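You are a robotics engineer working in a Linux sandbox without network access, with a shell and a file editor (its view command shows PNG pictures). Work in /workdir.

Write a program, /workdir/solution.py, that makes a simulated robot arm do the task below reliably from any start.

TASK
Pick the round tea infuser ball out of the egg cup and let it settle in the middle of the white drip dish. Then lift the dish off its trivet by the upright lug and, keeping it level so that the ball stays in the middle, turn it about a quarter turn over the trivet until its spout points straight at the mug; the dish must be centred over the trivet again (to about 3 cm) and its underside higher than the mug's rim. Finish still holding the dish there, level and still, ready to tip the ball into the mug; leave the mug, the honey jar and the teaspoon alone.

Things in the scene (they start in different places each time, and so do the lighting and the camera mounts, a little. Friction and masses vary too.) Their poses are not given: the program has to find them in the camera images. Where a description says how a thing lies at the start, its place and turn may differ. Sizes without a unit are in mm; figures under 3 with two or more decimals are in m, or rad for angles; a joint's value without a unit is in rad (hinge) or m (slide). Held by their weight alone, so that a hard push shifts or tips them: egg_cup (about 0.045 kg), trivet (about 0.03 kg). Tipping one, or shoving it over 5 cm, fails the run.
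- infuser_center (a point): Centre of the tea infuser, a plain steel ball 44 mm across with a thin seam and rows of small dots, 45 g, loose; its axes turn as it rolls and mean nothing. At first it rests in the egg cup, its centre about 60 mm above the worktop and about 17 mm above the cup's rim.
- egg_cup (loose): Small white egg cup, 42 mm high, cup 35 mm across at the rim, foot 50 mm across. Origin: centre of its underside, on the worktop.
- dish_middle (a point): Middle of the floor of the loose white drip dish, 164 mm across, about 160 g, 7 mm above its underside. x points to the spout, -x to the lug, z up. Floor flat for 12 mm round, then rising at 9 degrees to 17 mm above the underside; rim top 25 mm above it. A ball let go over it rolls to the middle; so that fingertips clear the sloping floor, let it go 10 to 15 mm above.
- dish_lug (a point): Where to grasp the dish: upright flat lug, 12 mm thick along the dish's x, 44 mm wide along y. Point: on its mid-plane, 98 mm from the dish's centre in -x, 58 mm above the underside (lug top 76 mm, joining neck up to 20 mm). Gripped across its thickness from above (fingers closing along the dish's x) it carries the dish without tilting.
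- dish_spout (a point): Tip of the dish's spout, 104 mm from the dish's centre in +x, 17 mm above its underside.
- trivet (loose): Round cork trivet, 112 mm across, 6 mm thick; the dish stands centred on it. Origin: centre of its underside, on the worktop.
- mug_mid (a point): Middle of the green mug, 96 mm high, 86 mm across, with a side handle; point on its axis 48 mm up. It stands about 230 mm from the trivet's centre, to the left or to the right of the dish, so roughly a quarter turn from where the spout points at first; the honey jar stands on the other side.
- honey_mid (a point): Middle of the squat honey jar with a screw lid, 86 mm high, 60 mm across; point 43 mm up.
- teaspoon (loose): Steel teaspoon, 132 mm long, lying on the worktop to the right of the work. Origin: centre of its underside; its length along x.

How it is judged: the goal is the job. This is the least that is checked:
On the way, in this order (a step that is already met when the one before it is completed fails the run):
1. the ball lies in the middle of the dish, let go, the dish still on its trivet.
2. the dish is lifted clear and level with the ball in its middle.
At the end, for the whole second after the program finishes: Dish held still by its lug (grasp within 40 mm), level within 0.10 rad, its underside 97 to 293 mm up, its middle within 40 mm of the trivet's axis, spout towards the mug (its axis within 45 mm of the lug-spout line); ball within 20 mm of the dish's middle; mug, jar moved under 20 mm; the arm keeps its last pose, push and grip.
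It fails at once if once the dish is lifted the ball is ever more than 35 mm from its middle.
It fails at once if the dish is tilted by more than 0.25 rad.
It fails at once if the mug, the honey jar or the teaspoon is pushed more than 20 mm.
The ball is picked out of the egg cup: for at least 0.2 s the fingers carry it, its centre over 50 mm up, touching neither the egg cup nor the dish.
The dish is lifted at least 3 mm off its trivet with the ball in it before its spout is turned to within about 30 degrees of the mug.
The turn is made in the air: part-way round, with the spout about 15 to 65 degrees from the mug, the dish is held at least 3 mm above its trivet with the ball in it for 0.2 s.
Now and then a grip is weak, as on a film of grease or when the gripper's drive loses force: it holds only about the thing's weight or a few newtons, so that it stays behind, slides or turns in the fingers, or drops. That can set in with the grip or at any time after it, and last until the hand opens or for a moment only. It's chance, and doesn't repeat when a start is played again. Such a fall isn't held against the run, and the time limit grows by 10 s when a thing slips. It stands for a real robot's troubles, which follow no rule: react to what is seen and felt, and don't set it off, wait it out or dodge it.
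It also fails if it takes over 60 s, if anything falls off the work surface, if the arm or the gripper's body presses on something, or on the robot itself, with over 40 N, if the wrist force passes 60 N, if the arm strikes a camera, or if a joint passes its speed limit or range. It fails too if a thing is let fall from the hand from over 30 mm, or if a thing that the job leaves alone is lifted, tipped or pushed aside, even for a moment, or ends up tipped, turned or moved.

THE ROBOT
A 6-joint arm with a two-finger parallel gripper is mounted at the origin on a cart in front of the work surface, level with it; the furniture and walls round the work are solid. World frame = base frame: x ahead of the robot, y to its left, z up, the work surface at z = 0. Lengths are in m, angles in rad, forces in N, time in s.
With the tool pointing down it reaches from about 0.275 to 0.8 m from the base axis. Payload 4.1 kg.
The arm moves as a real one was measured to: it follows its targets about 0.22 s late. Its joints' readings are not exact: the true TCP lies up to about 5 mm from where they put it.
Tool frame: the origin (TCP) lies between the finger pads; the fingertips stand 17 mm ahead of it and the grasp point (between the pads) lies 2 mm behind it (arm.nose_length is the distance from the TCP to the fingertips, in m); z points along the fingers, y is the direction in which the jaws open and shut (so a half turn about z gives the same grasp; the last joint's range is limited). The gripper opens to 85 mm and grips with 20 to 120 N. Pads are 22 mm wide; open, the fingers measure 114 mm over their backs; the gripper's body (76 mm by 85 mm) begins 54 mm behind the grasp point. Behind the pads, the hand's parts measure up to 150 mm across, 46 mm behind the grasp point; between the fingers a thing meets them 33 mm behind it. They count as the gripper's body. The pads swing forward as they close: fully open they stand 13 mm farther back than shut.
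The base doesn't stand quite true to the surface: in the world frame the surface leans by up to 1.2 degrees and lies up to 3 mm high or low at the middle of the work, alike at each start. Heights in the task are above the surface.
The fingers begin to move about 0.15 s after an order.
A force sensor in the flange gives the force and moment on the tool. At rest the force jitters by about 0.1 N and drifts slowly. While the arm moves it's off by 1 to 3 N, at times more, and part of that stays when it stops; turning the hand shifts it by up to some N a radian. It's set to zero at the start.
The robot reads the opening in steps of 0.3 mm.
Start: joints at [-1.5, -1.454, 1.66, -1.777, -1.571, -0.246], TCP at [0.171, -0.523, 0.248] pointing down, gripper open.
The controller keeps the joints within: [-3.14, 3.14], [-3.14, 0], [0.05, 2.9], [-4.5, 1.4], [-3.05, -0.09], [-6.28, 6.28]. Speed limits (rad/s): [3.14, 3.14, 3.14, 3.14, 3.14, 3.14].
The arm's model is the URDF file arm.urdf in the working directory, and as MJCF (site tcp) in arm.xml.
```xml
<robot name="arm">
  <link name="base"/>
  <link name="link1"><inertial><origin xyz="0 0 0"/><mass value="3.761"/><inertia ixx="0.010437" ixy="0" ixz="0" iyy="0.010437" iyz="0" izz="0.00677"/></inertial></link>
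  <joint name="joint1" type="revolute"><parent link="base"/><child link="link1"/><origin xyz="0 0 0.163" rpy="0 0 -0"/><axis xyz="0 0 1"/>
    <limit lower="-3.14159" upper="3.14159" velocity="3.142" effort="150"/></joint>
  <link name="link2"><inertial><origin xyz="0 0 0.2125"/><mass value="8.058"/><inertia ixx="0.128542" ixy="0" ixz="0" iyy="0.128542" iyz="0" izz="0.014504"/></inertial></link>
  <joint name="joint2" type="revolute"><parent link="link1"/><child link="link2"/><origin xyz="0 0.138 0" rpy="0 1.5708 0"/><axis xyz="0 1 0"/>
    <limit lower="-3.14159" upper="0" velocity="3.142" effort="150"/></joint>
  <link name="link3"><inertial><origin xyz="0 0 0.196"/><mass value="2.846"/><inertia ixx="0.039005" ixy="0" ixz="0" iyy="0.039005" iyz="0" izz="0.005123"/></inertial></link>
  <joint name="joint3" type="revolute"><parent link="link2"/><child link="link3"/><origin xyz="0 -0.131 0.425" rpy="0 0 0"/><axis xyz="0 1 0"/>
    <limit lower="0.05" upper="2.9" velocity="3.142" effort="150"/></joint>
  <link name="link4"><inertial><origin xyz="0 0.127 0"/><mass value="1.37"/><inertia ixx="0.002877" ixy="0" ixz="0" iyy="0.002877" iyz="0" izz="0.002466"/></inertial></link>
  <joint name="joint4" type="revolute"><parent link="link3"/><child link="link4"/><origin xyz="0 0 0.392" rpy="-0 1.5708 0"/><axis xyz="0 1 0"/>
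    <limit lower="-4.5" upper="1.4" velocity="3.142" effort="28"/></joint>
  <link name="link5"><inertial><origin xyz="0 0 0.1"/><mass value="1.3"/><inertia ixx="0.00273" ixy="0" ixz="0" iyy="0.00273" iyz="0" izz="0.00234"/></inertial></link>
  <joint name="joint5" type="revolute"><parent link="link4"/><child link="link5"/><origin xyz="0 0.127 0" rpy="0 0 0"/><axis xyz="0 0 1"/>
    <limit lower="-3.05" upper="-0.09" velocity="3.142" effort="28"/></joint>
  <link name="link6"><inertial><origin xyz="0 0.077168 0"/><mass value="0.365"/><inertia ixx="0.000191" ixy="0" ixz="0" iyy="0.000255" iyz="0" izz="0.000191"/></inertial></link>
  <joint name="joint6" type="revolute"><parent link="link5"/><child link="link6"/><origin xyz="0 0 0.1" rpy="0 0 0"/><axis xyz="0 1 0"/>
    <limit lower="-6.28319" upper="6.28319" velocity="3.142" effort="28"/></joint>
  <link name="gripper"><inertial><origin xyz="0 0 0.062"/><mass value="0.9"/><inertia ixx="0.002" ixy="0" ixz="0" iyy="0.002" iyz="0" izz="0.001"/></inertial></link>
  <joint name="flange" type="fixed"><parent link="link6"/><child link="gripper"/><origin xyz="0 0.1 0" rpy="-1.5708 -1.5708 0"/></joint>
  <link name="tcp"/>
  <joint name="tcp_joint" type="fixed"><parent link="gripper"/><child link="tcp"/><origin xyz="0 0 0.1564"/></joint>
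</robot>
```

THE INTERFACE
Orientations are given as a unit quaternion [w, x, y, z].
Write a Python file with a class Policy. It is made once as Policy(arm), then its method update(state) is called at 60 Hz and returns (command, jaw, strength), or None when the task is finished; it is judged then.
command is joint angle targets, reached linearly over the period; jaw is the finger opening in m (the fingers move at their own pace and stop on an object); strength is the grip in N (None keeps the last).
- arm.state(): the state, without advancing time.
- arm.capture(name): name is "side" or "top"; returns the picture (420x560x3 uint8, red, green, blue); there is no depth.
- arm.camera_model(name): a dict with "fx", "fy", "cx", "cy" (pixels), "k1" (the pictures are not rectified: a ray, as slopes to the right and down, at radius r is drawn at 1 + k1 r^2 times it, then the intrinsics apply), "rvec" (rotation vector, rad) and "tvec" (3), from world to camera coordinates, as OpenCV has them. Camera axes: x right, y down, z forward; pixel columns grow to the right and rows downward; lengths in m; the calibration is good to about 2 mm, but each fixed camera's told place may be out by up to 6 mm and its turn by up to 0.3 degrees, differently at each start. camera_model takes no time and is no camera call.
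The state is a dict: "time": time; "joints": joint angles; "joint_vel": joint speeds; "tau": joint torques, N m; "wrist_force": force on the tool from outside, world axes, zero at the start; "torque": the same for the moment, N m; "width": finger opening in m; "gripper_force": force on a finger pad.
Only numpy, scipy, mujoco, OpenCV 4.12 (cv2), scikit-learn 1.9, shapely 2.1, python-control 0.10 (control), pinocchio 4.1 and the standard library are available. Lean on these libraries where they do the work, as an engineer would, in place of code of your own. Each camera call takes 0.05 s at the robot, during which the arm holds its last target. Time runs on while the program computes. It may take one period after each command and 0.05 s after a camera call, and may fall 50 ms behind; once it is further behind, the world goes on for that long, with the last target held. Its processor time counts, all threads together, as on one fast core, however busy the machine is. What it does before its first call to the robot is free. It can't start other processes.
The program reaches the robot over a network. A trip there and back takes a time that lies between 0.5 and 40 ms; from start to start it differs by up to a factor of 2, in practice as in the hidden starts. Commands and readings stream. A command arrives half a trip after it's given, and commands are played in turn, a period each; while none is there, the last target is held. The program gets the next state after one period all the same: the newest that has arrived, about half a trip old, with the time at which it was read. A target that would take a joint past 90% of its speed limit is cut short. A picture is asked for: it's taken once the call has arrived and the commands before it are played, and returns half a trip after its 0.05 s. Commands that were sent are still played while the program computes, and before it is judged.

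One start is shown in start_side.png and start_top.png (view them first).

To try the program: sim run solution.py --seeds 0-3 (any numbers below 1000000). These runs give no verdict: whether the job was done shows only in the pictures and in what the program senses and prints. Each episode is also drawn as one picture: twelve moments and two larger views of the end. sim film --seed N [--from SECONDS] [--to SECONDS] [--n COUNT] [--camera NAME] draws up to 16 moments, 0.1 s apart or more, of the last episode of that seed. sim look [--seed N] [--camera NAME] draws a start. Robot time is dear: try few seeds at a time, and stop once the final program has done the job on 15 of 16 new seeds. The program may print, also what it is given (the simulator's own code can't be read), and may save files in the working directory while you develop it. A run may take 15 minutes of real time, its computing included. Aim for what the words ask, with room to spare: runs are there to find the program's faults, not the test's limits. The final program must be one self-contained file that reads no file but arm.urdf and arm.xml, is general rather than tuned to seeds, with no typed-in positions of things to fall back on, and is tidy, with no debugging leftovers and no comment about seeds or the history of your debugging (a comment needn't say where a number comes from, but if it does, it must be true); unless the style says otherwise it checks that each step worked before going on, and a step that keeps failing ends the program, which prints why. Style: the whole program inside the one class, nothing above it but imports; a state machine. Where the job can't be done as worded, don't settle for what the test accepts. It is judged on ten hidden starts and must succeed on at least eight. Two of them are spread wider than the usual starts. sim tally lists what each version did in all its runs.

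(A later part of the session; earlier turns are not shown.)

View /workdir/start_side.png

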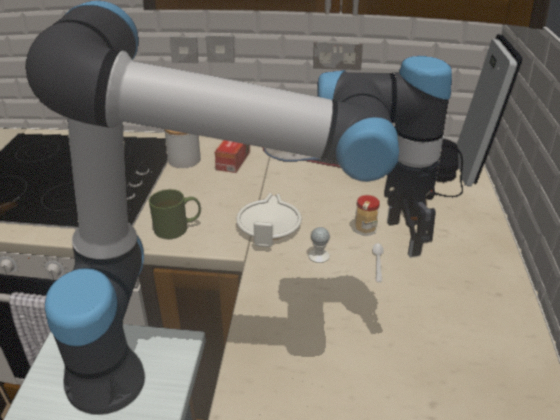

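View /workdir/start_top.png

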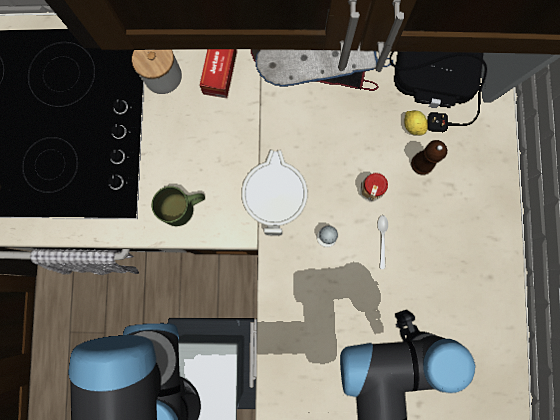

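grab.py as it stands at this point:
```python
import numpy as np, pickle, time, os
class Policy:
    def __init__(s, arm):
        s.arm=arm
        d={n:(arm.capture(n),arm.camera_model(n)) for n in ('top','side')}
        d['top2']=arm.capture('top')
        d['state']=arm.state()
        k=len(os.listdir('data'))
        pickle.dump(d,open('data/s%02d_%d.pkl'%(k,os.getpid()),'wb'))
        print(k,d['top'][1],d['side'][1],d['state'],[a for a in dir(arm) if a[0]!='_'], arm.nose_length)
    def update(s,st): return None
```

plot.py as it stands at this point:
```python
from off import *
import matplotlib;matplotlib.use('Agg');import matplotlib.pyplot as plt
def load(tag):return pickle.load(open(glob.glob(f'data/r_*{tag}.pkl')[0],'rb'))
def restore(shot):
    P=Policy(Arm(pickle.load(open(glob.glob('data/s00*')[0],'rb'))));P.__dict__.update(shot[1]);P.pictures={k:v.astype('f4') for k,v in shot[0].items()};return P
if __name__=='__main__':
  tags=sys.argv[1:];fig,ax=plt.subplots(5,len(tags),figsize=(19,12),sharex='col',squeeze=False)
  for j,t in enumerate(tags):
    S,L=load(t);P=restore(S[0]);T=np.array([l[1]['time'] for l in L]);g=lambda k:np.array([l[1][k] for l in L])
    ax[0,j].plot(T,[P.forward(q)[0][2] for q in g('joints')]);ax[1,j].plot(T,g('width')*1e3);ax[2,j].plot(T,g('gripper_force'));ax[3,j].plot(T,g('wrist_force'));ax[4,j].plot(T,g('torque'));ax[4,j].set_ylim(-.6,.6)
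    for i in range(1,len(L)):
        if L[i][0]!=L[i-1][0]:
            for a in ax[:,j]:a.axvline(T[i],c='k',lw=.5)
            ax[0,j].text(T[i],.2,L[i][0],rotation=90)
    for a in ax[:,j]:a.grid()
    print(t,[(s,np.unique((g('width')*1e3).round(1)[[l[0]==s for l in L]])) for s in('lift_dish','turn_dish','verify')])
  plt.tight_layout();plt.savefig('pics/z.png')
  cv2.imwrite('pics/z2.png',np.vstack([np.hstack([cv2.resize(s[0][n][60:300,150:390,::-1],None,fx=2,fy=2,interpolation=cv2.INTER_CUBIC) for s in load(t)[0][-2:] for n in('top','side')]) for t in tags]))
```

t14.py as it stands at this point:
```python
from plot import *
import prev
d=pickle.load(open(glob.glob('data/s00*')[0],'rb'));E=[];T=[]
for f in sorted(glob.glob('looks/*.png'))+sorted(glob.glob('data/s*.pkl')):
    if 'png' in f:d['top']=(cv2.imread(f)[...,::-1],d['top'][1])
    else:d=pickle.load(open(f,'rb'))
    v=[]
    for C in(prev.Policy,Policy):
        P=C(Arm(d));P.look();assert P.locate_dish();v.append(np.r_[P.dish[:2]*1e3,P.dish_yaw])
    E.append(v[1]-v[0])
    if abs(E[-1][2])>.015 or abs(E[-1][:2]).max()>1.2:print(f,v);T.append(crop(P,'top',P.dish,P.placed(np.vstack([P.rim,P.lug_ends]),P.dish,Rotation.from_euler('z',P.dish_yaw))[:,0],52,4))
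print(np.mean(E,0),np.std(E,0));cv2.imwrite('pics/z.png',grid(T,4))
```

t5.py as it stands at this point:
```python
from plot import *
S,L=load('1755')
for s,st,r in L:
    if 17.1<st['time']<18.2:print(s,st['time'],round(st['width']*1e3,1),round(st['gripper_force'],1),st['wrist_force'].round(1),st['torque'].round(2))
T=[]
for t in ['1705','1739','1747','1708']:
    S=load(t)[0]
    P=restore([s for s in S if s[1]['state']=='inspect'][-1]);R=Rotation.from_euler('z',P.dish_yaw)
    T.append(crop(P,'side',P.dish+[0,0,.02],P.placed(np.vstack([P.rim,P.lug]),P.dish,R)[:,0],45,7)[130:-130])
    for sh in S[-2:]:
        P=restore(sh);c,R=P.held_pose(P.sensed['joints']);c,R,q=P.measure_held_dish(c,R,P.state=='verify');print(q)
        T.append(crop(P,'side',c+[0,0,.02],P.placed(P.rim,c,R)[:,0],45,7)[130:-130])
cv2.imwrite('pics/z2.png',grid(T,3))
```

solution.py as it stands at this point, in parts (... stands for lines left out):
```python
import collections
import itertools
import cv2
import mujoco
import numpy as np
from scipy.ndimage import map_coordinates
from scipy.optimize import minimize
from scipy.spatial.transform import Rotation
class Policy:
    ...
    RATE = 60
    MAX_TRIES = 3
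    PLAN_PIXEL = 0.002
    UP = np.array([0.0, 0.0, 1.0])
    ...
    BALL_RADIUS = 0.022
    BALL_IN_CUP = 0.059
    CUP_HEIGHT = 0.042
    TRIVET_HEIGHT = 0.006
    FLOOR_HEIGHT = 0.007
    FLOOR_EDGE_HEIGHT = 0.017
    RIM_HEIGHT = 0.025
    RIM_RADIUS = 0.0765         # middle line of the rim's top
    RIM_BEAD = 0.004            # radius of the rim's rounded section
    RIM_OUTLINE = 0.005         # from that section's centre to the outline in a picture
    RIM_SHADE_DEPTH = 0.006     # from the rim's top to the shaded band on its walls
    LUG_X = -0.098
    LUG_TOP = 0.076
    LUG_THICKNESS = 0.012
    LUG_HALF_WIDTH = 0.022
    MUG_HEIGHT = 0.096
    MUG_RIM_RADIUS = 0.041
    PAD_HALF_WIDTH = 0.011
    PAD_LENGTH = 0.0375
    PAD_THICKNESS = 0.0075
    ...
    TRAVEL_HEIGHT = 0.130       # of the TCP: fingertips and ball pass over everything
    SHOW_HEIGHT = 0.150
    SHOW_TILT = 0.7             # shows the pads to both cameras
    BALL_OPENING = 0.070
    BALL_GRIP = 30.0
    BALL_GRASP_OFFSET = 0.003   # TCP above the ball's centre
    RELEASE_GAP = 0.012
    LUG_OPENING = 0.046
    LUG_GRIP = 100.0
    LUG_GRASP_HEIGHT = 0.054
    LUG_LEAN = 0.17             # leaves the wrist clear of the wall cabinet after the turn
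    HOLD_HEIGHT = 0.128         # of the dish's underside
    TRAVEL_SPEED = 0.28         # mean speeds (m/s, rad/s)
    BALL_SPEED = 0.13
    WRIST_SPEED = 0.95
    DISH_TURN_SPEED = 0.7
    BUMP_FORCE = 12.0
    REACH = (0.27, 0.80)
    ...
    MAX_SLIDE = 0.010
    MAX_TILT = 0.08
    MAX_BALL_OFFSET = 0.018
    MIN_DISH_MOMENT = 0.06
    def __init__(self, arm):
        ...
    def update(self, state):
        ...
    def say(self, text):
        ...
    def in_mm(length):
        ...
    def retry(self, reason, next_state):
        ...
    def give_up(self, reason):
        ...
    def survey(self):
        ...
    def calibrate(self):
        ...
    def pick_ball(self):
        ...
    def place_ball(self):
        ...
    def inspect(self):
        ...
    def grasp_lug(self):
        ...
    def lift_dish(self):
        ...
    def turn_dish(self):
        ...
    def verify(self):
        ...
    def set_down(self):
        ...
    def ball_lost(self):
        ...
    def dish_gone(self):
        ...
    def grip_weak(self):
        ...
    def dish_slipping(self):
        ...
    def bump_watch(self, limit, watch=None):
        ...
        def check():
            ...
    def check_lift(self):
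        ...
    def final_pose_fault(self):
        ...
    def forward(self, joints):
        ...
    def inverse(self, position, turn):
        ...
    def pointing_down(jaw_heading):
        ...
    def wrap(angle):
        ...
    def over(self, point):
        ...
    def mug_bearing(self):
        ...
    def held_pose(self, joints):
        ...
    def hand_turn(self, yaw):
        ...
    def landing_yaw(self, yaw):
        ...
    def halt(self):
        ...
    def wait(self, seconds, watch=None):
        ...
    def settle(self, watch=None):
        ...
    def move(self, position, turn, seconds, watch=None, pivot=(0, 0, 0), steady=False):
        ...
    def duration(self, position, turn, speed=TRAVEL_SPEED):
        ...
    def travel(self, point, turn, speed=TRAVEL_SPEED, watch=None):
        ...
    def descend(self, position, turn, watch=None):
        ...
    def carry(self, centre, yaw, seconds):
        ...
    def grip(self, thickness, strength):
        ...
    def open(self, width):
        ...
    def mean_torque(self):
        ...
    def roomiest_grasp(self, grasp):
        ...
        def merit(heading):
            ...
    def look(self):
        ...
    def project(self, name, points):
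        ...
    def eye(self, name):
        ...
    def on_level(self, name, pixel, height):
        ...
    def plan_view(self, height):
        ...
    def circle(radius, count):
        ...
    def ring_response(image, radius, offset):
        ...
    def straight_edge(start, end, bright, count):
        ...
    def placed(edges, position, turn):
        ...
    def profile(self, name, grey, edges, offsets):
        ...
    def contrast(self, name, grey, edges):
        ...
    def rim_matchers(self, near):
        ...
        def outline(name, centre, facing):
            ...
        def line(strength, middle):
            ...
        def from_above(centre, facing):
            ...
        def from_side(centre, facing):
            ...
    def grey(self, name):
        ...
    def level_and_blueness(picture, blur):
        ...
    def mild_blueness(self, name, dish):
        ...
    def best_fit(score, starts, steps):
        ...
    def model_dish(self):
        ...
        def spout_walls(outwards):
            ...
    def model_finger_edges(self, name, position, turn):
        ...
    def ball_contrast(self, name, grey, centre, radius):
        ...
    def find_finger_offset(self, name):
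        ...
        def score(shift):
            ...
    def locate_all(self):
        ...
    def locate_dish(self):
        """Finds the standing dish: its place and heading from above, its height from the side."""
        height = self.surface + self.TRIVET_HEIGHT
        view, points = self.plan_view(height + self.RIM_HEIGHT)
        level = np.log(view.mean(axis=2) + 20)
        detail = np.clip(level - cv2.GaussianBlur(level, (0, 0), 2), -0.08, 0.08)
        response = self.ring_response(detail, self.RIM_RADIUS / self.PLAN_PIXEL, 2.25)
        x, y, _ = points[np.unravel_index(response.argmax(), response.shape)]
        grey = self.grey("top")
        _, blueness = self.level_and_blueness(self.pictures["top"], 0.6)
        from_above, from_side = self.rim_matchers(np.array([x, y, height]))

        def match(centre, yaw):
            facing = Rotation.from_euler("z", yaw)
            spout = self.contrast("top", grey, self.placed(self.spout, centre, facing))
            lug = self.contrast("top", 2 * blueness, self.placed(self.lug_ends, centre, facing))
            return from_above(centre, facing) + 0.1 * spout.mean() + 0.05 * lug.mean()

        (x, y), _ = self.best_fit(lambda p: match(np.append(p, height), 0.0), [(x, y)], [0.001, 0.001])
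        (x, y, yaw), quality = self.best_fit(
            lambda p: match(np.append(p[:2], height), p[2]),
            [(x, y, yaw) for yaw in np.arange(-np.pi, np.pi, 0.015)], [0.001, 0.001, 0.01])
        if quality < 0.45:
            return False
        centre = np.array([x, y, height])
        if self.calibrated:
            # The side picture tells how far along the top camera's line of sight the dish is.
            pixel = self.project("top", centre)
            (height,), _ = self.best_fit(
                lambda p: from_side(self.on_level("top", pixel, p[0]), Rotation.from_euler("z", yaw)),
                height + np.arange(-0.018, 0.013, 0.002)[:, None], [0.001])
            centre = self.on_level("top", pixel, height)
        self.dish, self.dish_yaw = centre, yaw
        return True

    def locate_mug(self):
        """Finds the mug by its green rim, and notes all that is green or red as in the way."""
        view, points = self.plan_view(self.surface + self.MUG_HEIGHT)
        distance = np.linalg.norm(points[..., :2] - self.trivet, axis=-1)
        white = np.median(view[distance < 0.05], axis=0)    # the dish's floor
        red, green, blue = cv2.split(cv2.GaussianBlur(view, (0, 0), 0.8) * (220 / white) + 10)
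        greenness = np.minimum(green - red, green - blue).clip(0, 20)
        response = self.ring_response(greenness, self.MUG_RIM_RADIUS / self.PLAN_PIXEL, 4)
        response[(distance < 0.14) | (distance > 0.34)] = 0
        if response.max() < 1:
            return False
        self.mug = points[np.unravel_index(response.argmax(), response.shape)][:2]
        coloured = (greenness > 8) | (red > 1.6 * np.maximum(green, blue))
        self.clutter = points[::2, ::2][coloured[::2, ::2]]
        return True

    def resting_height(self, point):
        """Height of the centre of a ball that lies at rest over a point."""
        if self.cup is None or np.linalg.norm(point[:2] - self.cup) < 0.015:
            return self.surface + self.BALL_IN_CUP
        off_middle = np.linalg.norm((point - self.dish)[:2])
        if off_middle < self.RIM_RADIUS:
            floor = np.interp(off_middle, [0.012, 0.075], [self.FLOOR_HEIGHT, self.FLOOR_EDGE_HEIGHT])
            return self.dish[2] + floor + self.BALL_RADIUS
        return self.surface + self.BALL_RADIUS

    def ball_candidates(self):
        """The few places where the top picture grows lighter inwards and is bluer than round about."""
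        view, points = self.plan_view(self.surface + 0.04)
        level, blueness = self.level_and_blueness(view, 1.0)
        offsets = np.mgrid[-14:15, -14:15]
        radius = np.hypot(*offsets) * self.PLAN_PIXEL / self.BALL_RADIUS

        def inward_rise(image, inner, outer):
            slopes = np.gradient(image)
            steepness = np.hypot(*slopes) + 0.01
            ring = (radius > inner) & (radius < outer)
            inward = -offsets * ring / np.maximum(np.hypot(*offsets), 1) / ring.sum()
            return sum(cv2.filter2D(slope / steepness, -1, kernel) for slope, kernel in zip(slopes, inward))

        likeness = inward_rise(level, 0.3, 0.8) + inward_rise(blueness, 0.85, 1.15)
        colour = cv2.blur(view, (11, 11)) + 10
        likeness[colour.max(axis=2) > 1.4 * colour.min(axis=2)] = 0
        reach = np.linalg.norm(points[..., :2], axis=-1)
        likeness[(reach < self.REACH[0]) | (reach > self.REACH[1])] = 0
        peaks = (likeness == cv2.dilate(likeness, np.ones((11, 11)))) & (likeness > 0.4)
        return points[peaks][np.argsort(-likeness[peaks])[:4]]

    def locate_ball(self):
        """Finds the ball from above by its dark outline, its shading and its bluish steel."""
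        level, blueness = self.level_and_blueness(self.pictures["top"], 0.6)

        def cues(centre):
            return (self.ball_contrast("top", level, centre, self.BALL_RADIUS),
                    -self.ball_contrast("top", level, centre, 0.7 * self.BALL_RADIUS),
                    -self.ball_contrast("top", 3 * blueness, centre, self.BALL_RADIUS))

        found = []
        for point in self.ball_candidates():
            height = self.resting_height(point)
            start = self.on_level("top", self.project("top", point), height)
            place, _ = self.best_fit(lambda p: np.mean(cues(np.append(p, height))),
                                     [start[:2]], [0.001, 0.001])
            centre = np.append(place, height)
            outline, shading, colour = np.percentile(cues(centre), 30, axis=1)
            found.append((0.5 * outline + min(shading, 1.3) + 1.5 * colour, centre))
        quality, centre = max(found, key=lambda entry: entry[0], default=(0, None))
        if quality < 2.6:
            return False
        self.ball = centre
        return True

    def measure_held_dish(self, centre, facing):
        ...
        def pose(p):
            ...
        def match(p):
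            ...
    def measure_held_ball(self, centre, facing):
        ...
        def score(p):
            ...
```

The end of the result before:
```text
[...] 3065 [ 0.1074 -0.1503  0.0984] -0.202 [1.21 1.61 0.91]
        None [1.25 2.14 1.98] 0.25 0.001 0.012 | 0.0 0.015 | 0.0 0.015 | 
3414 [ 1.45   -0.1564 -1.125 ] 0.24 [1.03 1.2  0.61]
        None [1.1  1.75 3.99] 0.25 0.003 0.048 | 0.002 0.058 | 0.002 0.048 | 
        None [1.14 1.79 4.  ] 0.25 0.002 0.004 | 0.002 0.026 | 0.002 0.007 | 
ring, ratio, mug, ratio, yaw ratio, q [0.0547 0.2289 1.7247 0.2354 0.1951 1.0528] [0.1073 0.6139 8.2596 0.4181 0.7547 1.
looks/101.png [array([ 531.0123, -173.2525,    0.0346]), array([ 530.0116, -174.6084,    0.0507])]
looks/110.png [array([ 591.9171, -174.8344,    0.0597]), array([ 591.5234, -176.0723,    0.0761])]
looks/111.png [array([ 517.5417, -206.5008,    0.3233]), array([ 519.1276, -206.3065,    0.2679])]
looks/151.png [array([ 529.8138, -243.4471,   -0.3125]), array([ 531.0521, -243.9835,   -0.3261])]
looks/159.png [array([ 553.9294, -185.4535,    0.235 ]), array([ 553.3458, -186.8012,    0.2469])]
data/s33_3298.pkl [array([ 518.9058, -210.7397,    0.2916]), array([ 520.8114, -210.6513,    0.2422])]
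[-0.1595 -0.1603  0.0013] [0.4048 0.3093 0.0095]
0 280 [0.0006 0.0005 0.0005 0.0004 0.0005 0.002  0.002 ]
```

```bash
cd /workdir; md5sum solution.py; sim run solution.py --seeds 5000-5007
```

```text
10e17d088d96d9a3c7fb52d4c259eefc  solution.py
seed 5000: ran (26.23 s, 1.76 s of it while the program computed)
  peaks (forces smoothed over 0.04 s; joint_speed as a share of its limit): {'wrist_N': 2.27, 'joint_speed': 0.54}
  printed:
      2.8 s  calibrate: dish at [561, -215, -1] mm, heading -0.27 rad; ball at [460, -286, 52] mm; mug at [612, 30] mm
     14.0 s  inspect: dish at [561, -215, -1] mm, heading -0.27 rad; ball 2 mm from its middle
     24.5 s  verify: dish 129 mm up, slide -1 mm, 2 mm off the trivet's axis, tilt 0.021 rad; ball 10 mm from its middle
     24.9 s  verify: done, holding the dish with its spout towards the mug
seed 5001: ran (26.31 s, 1.7 s of it while the program computed)
  peaks (forces smoothed over 0.04 s; joint_speed as a share of its limit): {'wrist_N': 2.59, 'joint_speed': 0.49}
  printed:
      2.8 s  calibrate: dish at [513, -264, -1] mm, heading -0.35 rad; ball at [367, -386, 52] mm; mug at [450, -458] mm
     14.3 s  inspect: dish at [513, -264, -1] mm, heading -0.35 rad; ball 1 mm from its middle
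     24.6 s  verify: dish 129 mm up, slide -1 mm, 2 mm off the trivet's axis, tilt 0.022 rad; ball 11 mm from its middle
     25.0 s  verify: done, holding the dish with its spout towards the mug
seed 5002: ran (28.11 s, 1.69 s of it while the program computed)
  peaks (forces smoothed over 0.04 s; joint_speed as a share of its limit): {'wrist_N': 2.75, 'joint_speed': 0.46}
  printed:
      2.8 s  calibrate: dish at [582, -175, 0] mm, heading -0.16 rad; ball at [307, -363, 53] mm; mug at [538, -390] mm
     15.8 s  inspect: dish at [582, -175, 0] mm, heading -0.16 rad; ball 3 mm from its middle
     26.4 s  verify: dish 130 mm up, slide -2 mm, 2 mm off the trivet's axis, tilt 0.023 rad; ball 12 mm from its middle
     26.8 s  verify: done, holding the dish with its spout towards the mug
seed 5003: ran (2.47 s, 0.77 s of it while the program computed)
  peaks (forces smoothed over 0.04 s; joint_speed as a share of its limit): {'wrist_N': 0.08, 'joint_speed': 0.0}
  printed:
      0.0 s  survey: can't find the mug; going to survey
      0.4 s  survey: can't find the mug; going to survey
      0.8 s  survey: giving up: can't find the mug (3 times)
seed 5004: ran (25.77 s, 1.73 s of it while the program computed)
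  peaks (forces smoothed over 0.04 s; joint_speed as a share of its limit): {'wrist_N': 2.7, 'joint_speed': 0.55}
  printed:
      2.8 s  calibrate: dish at [460, -259, -2] mm, heading 0.01 rad; ball at [320, -371, 51] mm; mug at [468, -476] mm
     14.0 s  inspect: dish at [460, -259, -1] mm, heading 0.01 rad; ball 2 mm from its middle
     24.0 s  verify: dish 131 mm up, slide -3 mm, 3 mm off the trivet's axis, tilt 0.031 rad; ball 10 mm from its middle
     24.5 s  verify: done, holding the dish with its spout towards the mug
seed 5005: ran (26.43 s, 1.71 s of it while the program computed)
  peaks (forces smoothed over 0.04 s; joint_speed as a share of its limit): {'wrist_N': 2.31, 'joint_speed': 0.55}
  printed:
      2.8 s  calibrate: dish at [543, -261, -1] mm, heading -0.05 rad; ball at [352, -369, 52] mm; mug at [562, -6] mm
     14.5 s  inspect: dish at [543, -261, -1] mm, heading -0.05 rad; ball 2 mm from its middle
     24.7 s  verify: dish 128 mm up, slide 0 mm, 1 mm off the trivet's axis, tilt 0.002 rad; ball 11 mm from its middle
     25.1 s  verify: done, holding the dish with its spout towards the mug
seed 5006: ran (26.02 s, 1.73 s of it while the program computed)
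  peaks (forces smoothed over 0.04 s; joint_speed as a share of its limit): {'wrist_N': 2.47, 'joint_speed': 0.52}
  printed:
      2.8 s  calibrate: dish at [520, -189, 1] mm, heading -0.18 rad; ball at [411, -275, 54] mm; mug at [502, -410] mm
     14.0 s  inspect: dish at [520, -189, 1] mm, heading -0.18 rad; ball 2 mm from its middle
     24.3 s  verify: dish 130 mm up, slide -2 mm, 3 mm off the trivet's axis, tilt 0.025 rad; ball 11 mm from its middle
     24.7 s  verify: done, holding the dish with its spout towards the mug
seed 5007: ran (40.36 s, 6.08 s of it while the program computed)
  peaks (forces smoothed over 0.04 s; joint_speed as a share of its limit): {'wrist_N': 1.57, 'joint_speed': 0.54}
  printed:
      2.7 s  calibrate: dish at [555, -302, -3] mm, heading 0.01 rad; ball at [415, -418, 50] mm; mug at [580, -44] mm
      7.4 s  pick_ball: the ball slipped out of the fingers; going to inspect
     10.3 s  inspect: dish at [555, -303, -3] mm, heading 0.02 rad; ball 180 mm from its middle
     10.3 s  inspect: the ball isn't in the middle of the dish; going to pick_ball
     26.4 s  inspect: can't find the ball at rest within reach; going to inspect
     32.7 s  inspect: can't find the ball at rest within reach; going to inspect
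     39.0 s  inspect: giving up: can't find the ball at rest within reach (3 times)
seed 5000 drawn, picture: /workdir/pics/film_46_5000.png
seed 5001 drawn, picture: /workdir/pics/film_46_5001.png
seed 5002 drawn, picture: /workdir/pics/film_46_5002.png
seed 5003 drawn, picture: /workdir/pics/film_46_5003.png
seed 5004 drawn, picture: /workdir/pics/film_46_5004.png
seed 5005 drawn, picture: /workdir/pics/film_46_5005.png
seed 5006 drawn, picture: /workdir/pics/film_46_5006.png
seed 5007 drawn, picture: /workdir/pics/film_46_5007.png
8 run
```

```bash
cd /workdir; sim film --seed 5007 --from 15 --to 21 --n 16 --camera side; sim run grab.py --seeds 5003 | head -1; cat > t17.py <<'E'
from plot import *
import os
f=max(glob.glob('data/s*.pkl'),key=os.path.getmtime);print(f);P=Policy(Arm(pickle.load(open(f,'rb'))));P.look();print(P.locate_all(),P.dish,P.dish_yaw)
view,points=P.plan_view(.096);d=np.linalg.norm(points[...,:2]-P.trivet,axis=-1);w=np.median(view[d<.05],axis=0);print(w)
r,g,b=cv2.split(cv2.GaussianBlur(view,(0,0),.8)*(220/w)+10)
cv2.imwrite('pics/z.png',cv2.resize(np.hstack([view[...,::-1],np.dstack([128+8*np.minimum(g-r,g-b)]*3)]).clip(0,255).astype('u1'),None,fx=2,fy=2))
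E
python t17.py
```

View /workdir/pics/z.png

View /workdir/pics/film_46_5007.png

```text
picture: /workdir/pics/part_2_5007.png
seed 5003: ran (1.47 s)
data/s35_3749.pkl
mug [ 0.5586 -0.248   0.006 ] 0.09961387039670948
[196.4395 201.1943 187.6357]
```

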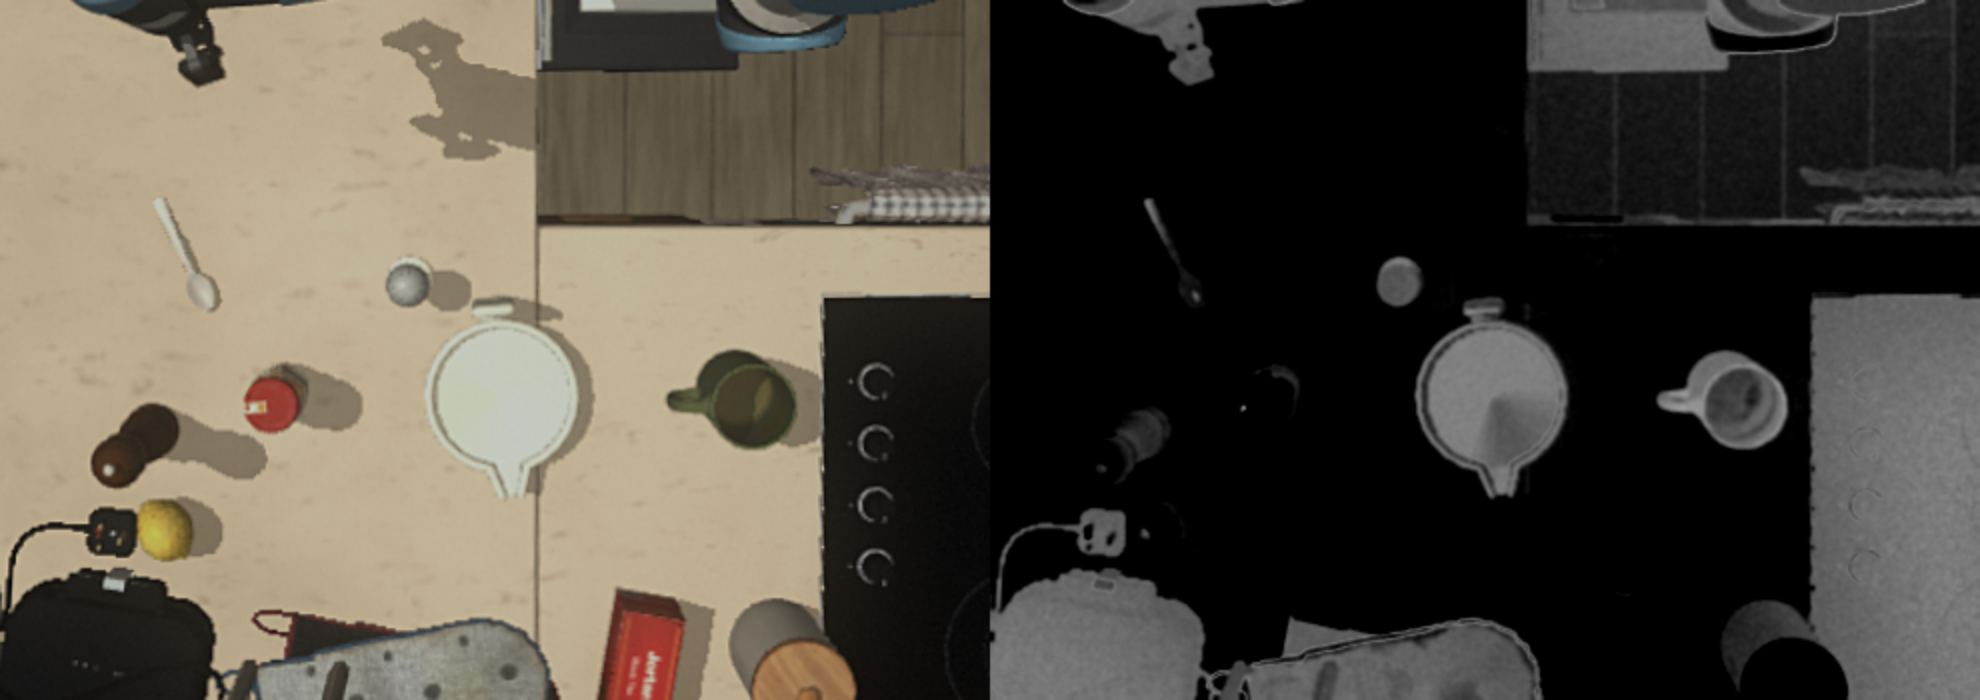

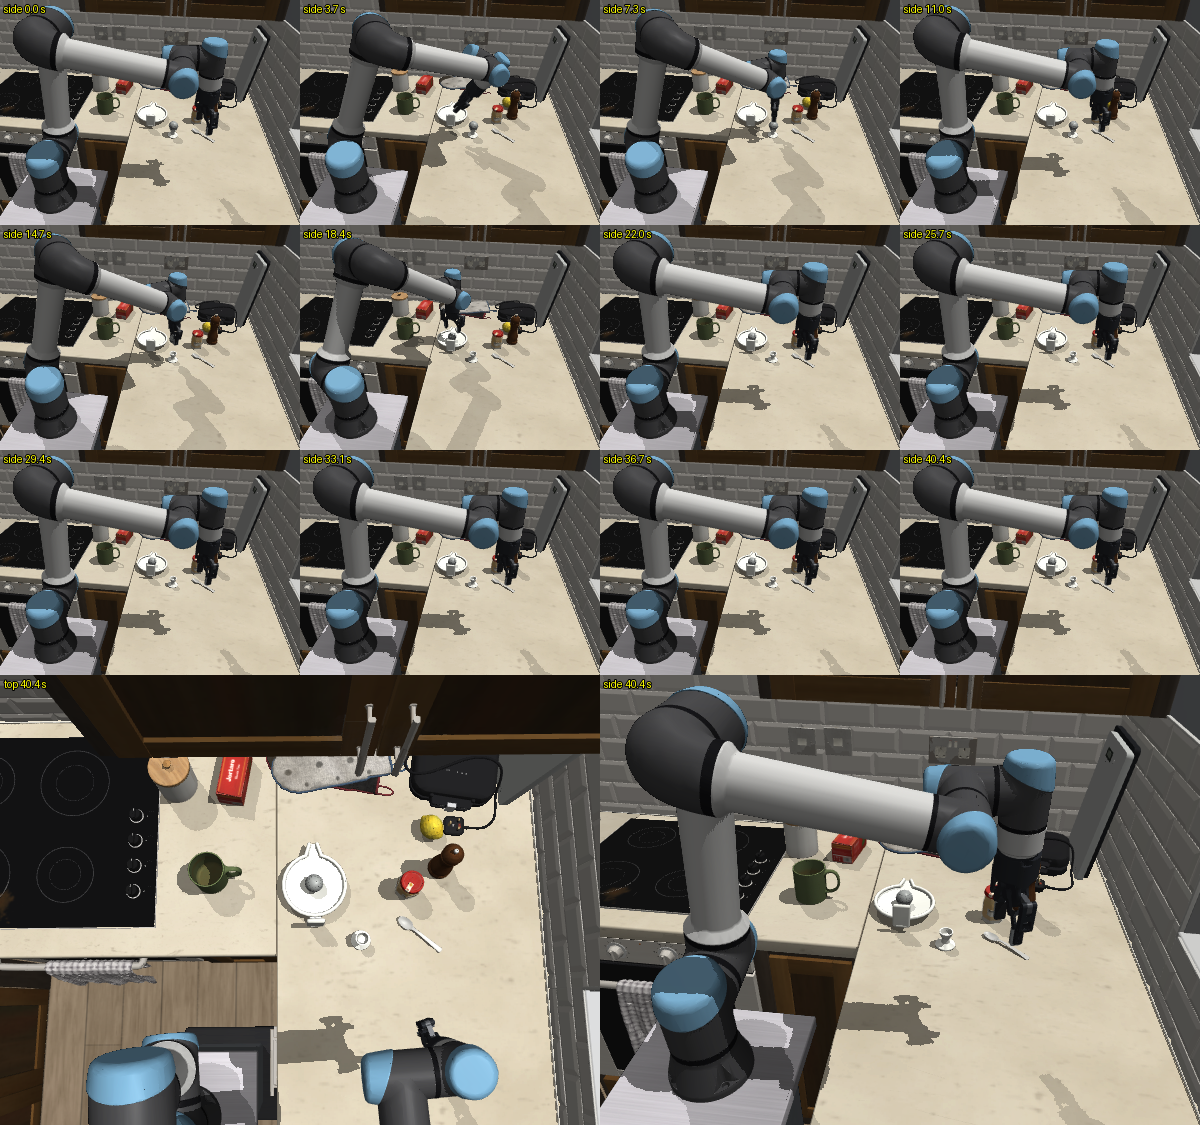

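```bash
cd /workdir; cat solution.py wrap.txt > dev.py; python - <<'E'
s=open('dev.py').read()
s+='''    def inspect(s):
        p,R=s.forward(s.target);yield from s.move(s.over(p),R,.8);yield from s.move(*s.home,1.8);yield from s.wait(.4);s.look();return 'stop'
'''
open('dev2.py','w').write(s)
E
sim run dev2.py --seeds 5007; for s in $(seq 170 329); do f=$(sim look --seed $s --camera top | awk '{print $2}'); mv $f looks/$s.png; done; ls looks | wc -l
```

```bash
cd /workdir; python - <<'E'
s=open('solution.py').read()
def between(a,b,new):
    global s
    i=s.index(a);j=s.index(b,i) if b else len(s);s=s[:i]+new+s[j:]
def rep(a,b,n=1):
    global s
    assert s.count(a)==n,(a,s.count(a));s=s.replace(a,b)
between("    def locate_mug","    def resting_height",'''    def locate_mug(self):
        """Finds the mug by its green rim, and notes all that is green or red as in the way."""
        view, points = self.plan_view(self.surface + self.MUG_HEIGHT)
        distance = np.linalg.norm(points[..., :2] - self.trivet, axis=-1)
        colours = np.log(cv2.GaussianBlur(view, (0, 0), 0.8) + 15)
        # Colours are taken against that of the worktop round the dish, whatever the light's tint.
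        red, green, blue = cv2.split(colours - np.median(colours[(distance > 0.1) & (distance < 0.17)], axis=0))
        greenness = np.minimum(green - red, green - blue + 0.1).clip(0, 0.25)
        response = self.ring_response(greenness, self.MUG_RIM_RADIUS / self.PLAN_PIXEL, 4)
        response[(distance < 0.14) | (distance > 0.34)] = 0
        if response.max() < 0.02:
            return False
        self.mug = points[np.unravel_index(response.argmax(), response.shape)][:2]
        near_mug = np.linalg.norm(points[..., :2] - self.mug, axis=-1) < 0.1
        coloured = (near_mug & (greenness > 0.08) & (green < -0.3)) | (red - green > 0.35)
        self.clutter = points[::2, ::2][coloured[::2, ::2]]
        return True

''')
rep("+ inward_rise(blueness, 0.85, 1.15)","+ inward_rise(blueness, 0.85, 1.15).clip(0)")
between("        def cues(centre):","        quality, centre = max(found",'''        def cues(centre):
            return (self.ball_contrast("top", level, centre, self.BALL_RADIUS),
                    -self.ball_contrast("top", level, centre, 0.7 * self.BALL_RADIUS),
                    self.ball_contrast("top", -3 * blueness, centre, self.BALL_RADIUS).clip(0))

        blueness = 1 * blueness
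        found = []
        for point in self.ball_candidates():
            height = self.resting_height(point)
            start = self.on_level("top", self.project("top", point), height)
            place, _ = self.best_fit(lambda p: np.mean(cues(np.append(p, height))),
                                     [start[:2]], [0.001, 0.001])
            centre = np.append(place, height)
            outline, shading, colour = np.percentile(cues(centre), 30, axis=1)
            if np.linalg.norm(place - self.dish[:2]) < self.RIM_RADIUS - 0.015:
                # A glaring white dish gives no measure of colour, but holds nothing else.
                colour = max(colour, 0.9)
            found.append((0.5 * outline + min(shading, 1.3) + 1.5 * colour, centre))
''')
between("        def cues(centre):","        found = []",'''        yellowness = -3 * blueness

        def cues(centre):
            return (self.ball_contrast("top", level, centre, self.BALL_RADIUS),
                    -self.ball_contrast("top", level, centre, 0.7 * self.BALL_RADIUS),
                    self.ball_contrast("top", yellowness, centre, self.BALL_RADIUS).clip(0))

''')
rep("self.pictures[\"top\"], 0.6)\n\n        yellowness","self.pictures[\"top\"], 0.6)\n        yellowness")
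open('solution.py','w').write(s)
E
cat > t18.py <<'E'
from plot import *
import plot
from multiprocessing import Pool
ns={};exec(open('solution.py').read().replace("        quality, centre = max(found","        self.found=found\n        quality, centre = max(found"),ns);plot.Policy=Policy=ns['Policy']
d0=pickle.load(open(glob.glob('data/s00*')[0],'rb'))
def warp(im,rng,k):
    if k==0:return im
    g=rng.uniform(.94,1.06,3)*rng.uniform(.75,1.3);top=255 if k%2 else np.percentile(im,97)
    return ((im*g).clip(0,top)+rng.normal(0,1.5,im.shape)).clip(0,255).astype('u1')
def job(f):
    d=dict(d0);rng=np.random.default_rng(len(f)+sum(map(ord,f)));out=[]
    if 'png' in f:im=cv2.imread(f)[...,::-1]
    else:d=pickle.load(open(f,'rb'));im=d['top'][0]
    for k in range(3):
        d['top']=(warp(im,rng,k),d['top'][1]);P=Policy(Arm(d));P.look();rr=P.ring_response;R=[];spy(P)
        def f2(*a):r=rr(*a);R.append(r);return r
        P.ring_response=f2;r=P.locate_all()
        if r:print(f,k,'FAIL',r,[round(q,2) for q,c in getattr(P,'found',[])],R[-1].max());continue
        m=[]
        for r in R:
            i=np.unravel_index(r.argmax(),r.shape);a=r.max();r[max(0,i[0]-5):i[0]+6,max(0,i[1]-5):i[1]+6]=0;m+=[a,r.max()/a]
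        q=sorted([q for q,c in P.found if q>-9 and (np.linalg.norm(c-P.ball)>.004 or c is P.ball)],reverse=True)+[0]
        v=np.r_[P.dish[:2],P.dish_yaw*.1,P.ball[:2],P.mug]
        if k==0:
            ref=v;pts=np.vstack([P.placed(P.rim,P.dish,Rotation.from_euler('z',P.dish_yaw))[::2,0],P.ball+P.circle(.022,10),P.circle(.041,12)+[*P.mug,.096]]);t=crop(P,'top',P.dish-[.04,0,0],pts,130,1)[45:-25]
        elif 'ref' in dir() and abs(v-ref).max()>.0045:print(f,k,'moved',v-ref)
        out.append([k,*m,P.q[1],q[0],q[1],np.linalg.norm(P.mug-P.trivet),abs(P.wrap(P.mug_bearing()-P.dish_yaw))])
    return out,locals().get('t')
with Pool(4) as p:res=p.map(job,sorted(glob.glob('looks/*.png'))+sorted(glob.glob('data/s*.pkl')))
M=np.array([r for o,t in res for r in o]);print('k ring ratio mug ratio dishq ball false dist ang')
for m in(M[M[:,0]==0],M[M[:,0]>0]):print(len(m),m.min(0),m.max(0),sep='\n')
T=[t for o,t in res[70:230] if t is not None];cv2.imwrite('pics/z.png',grid(T[:80],8));cv2.imwrite('pics/z2.png',grid(T[80:],8))
Q=[]
for f in sorted(glob.glob('data/r_*')):
    S=pickle.load(open(f,'rb'))[0];I=[s for s in S if s[1]['state']=='inspect']
    for sh in I[:1]+I[-1:]:
        rng=np.random.default_rng(1);q=[]
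        for k in range(6):
            P=restore(sh);P.pictures['top']=warp(sh[0]['top'],rng,k).astype('f4');P.locate_ball();b=max(P.found,key=lambda e:e[0],default=(0,np.zeros(3)));q.append(b[0])
            if k==0:ref=b[1]
            elif np.linalg.norm(b[1]-ref)>.002:q[-1]*=-1
        print(f[9:13],round(np.linalg.norm((ref-P.dish)[:2])*1e3),np.round(q,1),end='   ')
    print()
E
python t18.py
```

```text
seed 5007: ran (14.81 s, 0.95 s of it while the program computed)
  peaks (forces smoothed over 0.04 s; joint_speed as a share of its limit): {'wrist_N': 0.95, 'joint_speed': 0.54}
  printed:
      2.7 s  calibrate: dish at [555, -303, -3] mm, heading 0.01 rad; ball at [415, -418, 50] mm; mug at [580, -44] mm
     13.4 s  stop: end, log 003793
seed 5007 drawn, picture: /workdir/pics/film_48_5007.png
1 run
230
```

```text
looks/138.png 2 FAIL dish [] 0.024173263
looks/142.png 2 FAIL mug [] 0.017697195
looks/146.png 2 FAIL dish [] 0.047608253
looks/213.png 2 FAIL dish [] 0.031805046
looks/214.png 2 FAIL dish [] 0.023701977
looks/219.png 2 FAIL ball [np.float32(2.37), np.float32(1.29), np.float32(0.81), np.float32(0.84)] 0.06385323
looks/222.png 2 FAIL dish [] 0.029182151
looks/223.png 2 FAIL ball [np.float32(1.23), np.float32(2.13), np.float32(0.94), np.float32(1.15)] 0.06082007
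looks/227.png 2 FAIL dish [] 0.027945684
looks/272.png 2 FAIL dish [] 0.03931273
looks/150.png 2 FAIL dish [] 0.030960167
looks/151.png 2 FAIL ball [np.float32(1.17), np.float32(0.0), np.float32(0.12), np.float32(-0.04)] 0.033869628
looks/159.png 2 FAIL dish [] 0.030338831
looks/160.png 2 FAIL dish [] 0.031518485
looks/199.png 2 FAIL dish [] 0.02603328
looks/200.png 2 FAIL dish [] 0.02492186
looks/204.png 2 FAIL dish [] 0.029696723
looks/209.png 2 FAIL dish [] 0.042612452
looks/245.png 2 FAIL dish [] 0.03446066
looks/249.png 2 FAIL dish [] 0.027755415
looks/250.png 2 FAIL dish [] 0.027057031
looks/254.png 2 FAIL dish [] 0.039761655
looks/312.png 2 FAIL dish [] 0.023909852
looks/313.png 2 FAIL dish [] 0.024011128
looks/317.png 0 FAIL ball [np.float32(2.18), np.float32(0.91), np.float32(0.71), np.float32(1.05)] 0.053191938
looks/317.png 1 FAIL ball [np.float32(2.16), np.float32(0.94), np.float32(0.7), np.float32(0.6)] 0.050761916
looks/318.png 2 FAIL dish [] 0.03073986
looks/321.png 2 FAIL dish [] 0.039804842
looks/322.png 2 FAIL dish [] 0.029657435
looks/119.png 2 FAIL dish [] 0.035954487
looks/124.png 2 FAIL dish [] 0.044417
looks/128.png 2 FAIL dish [] 0.02104868
looks/173.png 2 FAIL dish [] 0.042722683
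looks/177.png 2 FAIL ball [np.float32(1.5), np.float32(0.98), np.float32(0.89), np.float32(0.79)] 0.06008759
looks/231.png 2 FAIL dish [] 0.049715202
looks/232.png 2 FAIL dish [] 0.026407754
looks/236.png 2 FAIL dish [] 0.034922585
looks/240.png 2 FAIL dish [] 0.04032422
looks/298.png 2 FAIL mug [] 0.0014322217
looks/303.png 2 FAIL dish [] 0.06410847
looks/304.png 2 FAIL dish [] 0.036221568
looks/101.png 2 FAIL dish [] 0.027287474
looks/104.png 1 FAIL dish [] 0.0365482
looks/105.png 2 FAIL dish [] 0.047670603
looks/114.png 2 FAIL dish [] 0.04452913
looks/115.png 2 FAIL dish [] 0.03155982
looks/189.png 2 moved [ 0.0005 -0.001   0.0147  0.0002  0.0002  0.      0.    ]
looks/191.png 2 FAIL dish [] 0.023704344
looks/195.png 2 FAIL dish [] 0.028335776
looks/281.png 2 FAIL dish [] 0.044486918
looks/282.png 2 FAIL dish [] 0.043853484
looks/285.png 2 FAIL dish [] 0.048490472
looks/289.png 2 FAIL dish [] 0.028472794
looks/290.png 2 FAIL dish [] 0.023809735
k ring ratio mug ratio dishq ball false dist ang
243
[0.     0.0339 0.2049 0.0385 0.2063 0.72   2.7162 0.0992 0.1933 1.3686]
[0.     0.1073 0.9933 0.1033 0.3346 1.83   5.8152 2.5391 0.2575 1.8282]
436
[1.     0.0307 0.2047 0.034  0.1797 0.47   2.7874 0.1114 0.1933 1.3723]
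[2.     0.107  0.99   0.1167 0.397  1.83   5.7317 3.1676 0.2575 1.8276]
1427 1 [4.7 3.7 4.3 4.5 4.6 4.5]   1427 1 [4.7 3.7 4.3 4.5 4.7 4.5]   
1428 2 [4.8 3.8 3.9 4.9 4.5 4.5]   1428 2 [4.9 3.8 3.9 4.9 4.5 4.5]   
1430 2 [4.4 3.8 3.8 4.1 4.3 4. ]   1430 2 [4.4 3.8 3.8 4.3 4.3 4. ]   
1705 168 [4.5 4.5 4.4 4.5 4.5 4.7]   1705 2 [4.5 3.7 4.  4.5 4.3 4.5]   
1706 3 [3.8 3.7 3.8 3.8 3.8 3.8]   1706 3 [3.8 3.7 3.8 3.8 3.8 3.8]   
1707 3 [5.5 5.1 4.4 5.4 5.2 5.5]   1707 3 [5.5 5.1 4.5 5.4 5.3 5.5]   
1708 1 [4.2 3.7 4.2 4.  4.2 4.4]   1708 1 [4.1 3.7 4.1 4.  4.2 4.4]   
1739 1 [4.2 4.2 4.  4.  4.  4.3]   1739 1 [4.2 4.2 3.9 4.  4.  4.2]   
1747 2 [4.5 3.6 4.2 4.4 4.4 4.3]   1747 2 [4.5 3.5 4.3 4.4 4.4 4.2]   
1755 1 [4.8 3.9 4.5 4.7 4.7 4.9]   1755 11 [4.7 4.  4.5 4.6 4.6 4.8]   
1763 2 [4.4 3.8 4.2 4.4 4.2 4.5]   1763 2 [4.5 3.8 4.2 4.5 4.2 4.6]   
1911 446 [ 1.6  1.6  1.5 -1.1 -1.   1.5]   1911 446 [ 1.6  1.6  1.5 -1.  -1.2  1.6]   
1930 1 [4.1 3.8 4.1 4.  4.1 4.5]   1930 1 [4.1 3.8 4.1 4.2 4.2 4.5]   
1949 1 [4.9 3.9 4.4 4.9 4.8 4.9]   1949 2 [4.9 3.9 4.4 4.9 4.8 4.8]   
3008 1 [5.  5.1 5.  4.9 4.8 5.1]   3008 1 [5.  5.1 5.  4.9 4.8 5. ]   
3027 4 [4.6 3.1 4.  4.5 4.6 4.3]   3027 4 [4.7 3.1 4.  4.5 4.6 4.3]   
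3046 135 [3.9 1.8 3.4 4.  3.8 3.8]   3046 136 [3.8 1.5 3.2 3.9 3.7 3.6]   
3065 1 [3.8 3.8 3.8 3.8 3.8 3.8]   3065 7 [3.9 3.8 3.8 3.9 3.9 3.9]   
3414 0 [4.7 3.6 3.9 4.5 4.5 4. ]   3414 3 [4.7 3.7 3.7 4.5 4.5 3.8]   
3793 2 [3.9 3.9 3.8 3.8 3.9 3.9]   3793 2 [3.9 3.9 3.8 3.8 3.9 3.9]
```

```bash
cd /workdir; cat > t19.py <<'E'
from plot import *
import plot
from multiprocessing import Pool
ns={};exec(open('solution.py').read().replace("        quality, centre = max(found","        self.found=found\n        quality, centre = max(found"),ns);plot.Policy=Policy=ns['Policy']
d=pickle.load(open(glob.glob('data/s00*')[0],'rb'))
def job(f):
    d['top']=(cv2.imread(f)[...,::-1],d['top'][1]);P=Policy(Arm(d));P.look();rr=P.ring_response;R=[]
    def f2(*a):r=rr(*a);R.append(r);return r
    P.ring_response=f2;P.locate_all();r=R[0];i=np.unravel_index(r.argmax(),r.shape);a=r.max();r[max(0,i[0]-5):i[0]+6,max(0,i[1]-5):i[1]+6]=0
    F=sorted(P.found,key=lambda e:-e[0]);q,c=F[0];l,b=P.level_and_blueness(P.pictures['top'],.6)
    cu=np.percentile([P.ball_contrast('top',l,c,.022),-P.ball_contrast('top',l,c,.0154),P.ball_contrast('top',-3*b,c,.022)],30,axis=1)
    im=crop(P,'top',P.dish-[.06,.04,0],c+P.circle(.022,8),78,3);cv2.putText(im,f[6:9],(3,14),0,.5,(255,0,0))
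    return f,r.max()/a,a,q,cu,F[1] if len(F)>1 else (0,0),im
with Pool(4) as p:res=p.map(job,sorted(glob.glob('looks/*.png')))
A=sorted(res,key=lambda e:-e[1])[:6];B=sorted(res,key=lambda e:e[3])[:6];C=sorted(res,key=lambda e:-e[5][0])[:8]
for e in A+B+C:print(*e[:-1])
cv2.imwrite('pics/z.png',grid([e[-1] for e in A[:4]+B[:4]],4))
E
python t19.py
```

View /workdir/pics/z.png

```text
looks/321.png 0.99327517 0.040982705 5.13728 [2.4913 1.8286 1.7277] (np.float32(1.7448499), array([ 0.2138, -0.5248,  0.059 ]))
looks/201.png 0.77262175 0.0338804 5.4313383 [2.483  1.8409 1.9266] (np.float32(2.1579623), array([ 0.2025, -0.5198,  0.059 ]))
looks/173.png 0.7370454 0.06164812 4.101597 [2.1061 1.4325 1.1657] (np.float32(1.3589882), array([ 0.2042, -0.5307,  0.059 ]))
looks/182.png 0.64330333 0.06579231 4.9016914 [2.0118 1.7322 1.7305] (np.float32(0.96522254), array([0.352 , 0.2107, 0.059 ]))
looks/281.png 0.6395257 0.070395745 5.0576353 [2.1388 1.3344 1.7922] (np.float32(0.78095174), array([0.3585, 0.1709, 0.059 ]))
looks/244.png 0.63721454 0.04403506 4.726312 [1.9449 1.6559 1.6359] (np.float32(1.0779917), array([0.3791, 0.1439, 0.059 ]))
looks/317.png 0.3492592 0.08292955 2.1806023 [ 1.7612  1.6279 -1.0928] (np.float32(1.049349), array([ 0.205, -0.514,  0.059]))
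looks/199.png 0.3111478 0.08123116 2.716207 [1.7354 1.1093 0.4928] (np.float32(0.8364178), array([0.3782, 0.1984, 0.059 ]))
looks/214.png 0.26290682 0.09165714 2.7928917 [2.2541 1.4823 0.2439] (np.float32(1.1894222), array([0.3423, 0.1488, 0.059 ]))
looks/219.png 0.29140002 0.08044824 3.133991 [1.6273 1.3333 0.6802] (np.float32(0.9918124), array([0.3759, 0.1764, 0.059 ]))
looks/177.png 0.47946763 0.06878293 3.2726536 [1.7924 1.0313 0.8968] (np.float32(0.9767309), array([0.366 , 0.1954, 0.059 ]))
looks/122.png 0.29755515 0.09365107 3.2764053 [2.0317 1.3326 0.6404] (np.float32(1.0934985), array([0.3636, 0.1791, 0.059 ]))
looks/256.png 0.2635944 0.086501665 5.2249794 [2.3966 1.4615 1.8178] (np.float32(2.5391347), array([ 0.2254, -0.5303,  0.059 ]))
looks/264.png 0.31891656 0.08326929 5.001854 [2.5551 1.656  1.6162] (np.float32(2.39776), array([ 0.2204, -0.5524,  0.059 ]))
looks/210.png 0.33234307 0.08391903 5.6697063 [2.2501 1.6815 2.1631] (np.float32(2.28203), array([ 0.2409, -0.5242,  0.059 ]))
looks/132.png 0.35483748 0.08457683 5.4329424 [2.1433 1.352  2.0409] (np.float32(2.2135022), array([ 0.2244, -0.5156,  0.059 ]))
looks/142.png 0.26562163 0.09291942 4.356347 [2.3661 1.7192 1.2489] (np.float32(2.200069), array([ 0.205 , -0.5167,  0.059 ]))
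looks/201.png 0.77262175 0.0338804 5.4313383 [2.483  1.8409 1.9266] (np.float32(2.1579623), array([ 0.2025, -0.5198,  0.059 ]))
looks/118.png 0.44163698 0.07792243 5.3634896 [2.305  1.7575 1.9407] (np.float32(2.1328359), array([ 0.2094, -0.5243,  0.059 ]))
looks/326.png 0.24353231 0.105471104 5.120392 [2.1428 1.6764 1.8327] (np.float32(2.1169086), array([ 0.2352, -0.5604,  0.059 ]))
```

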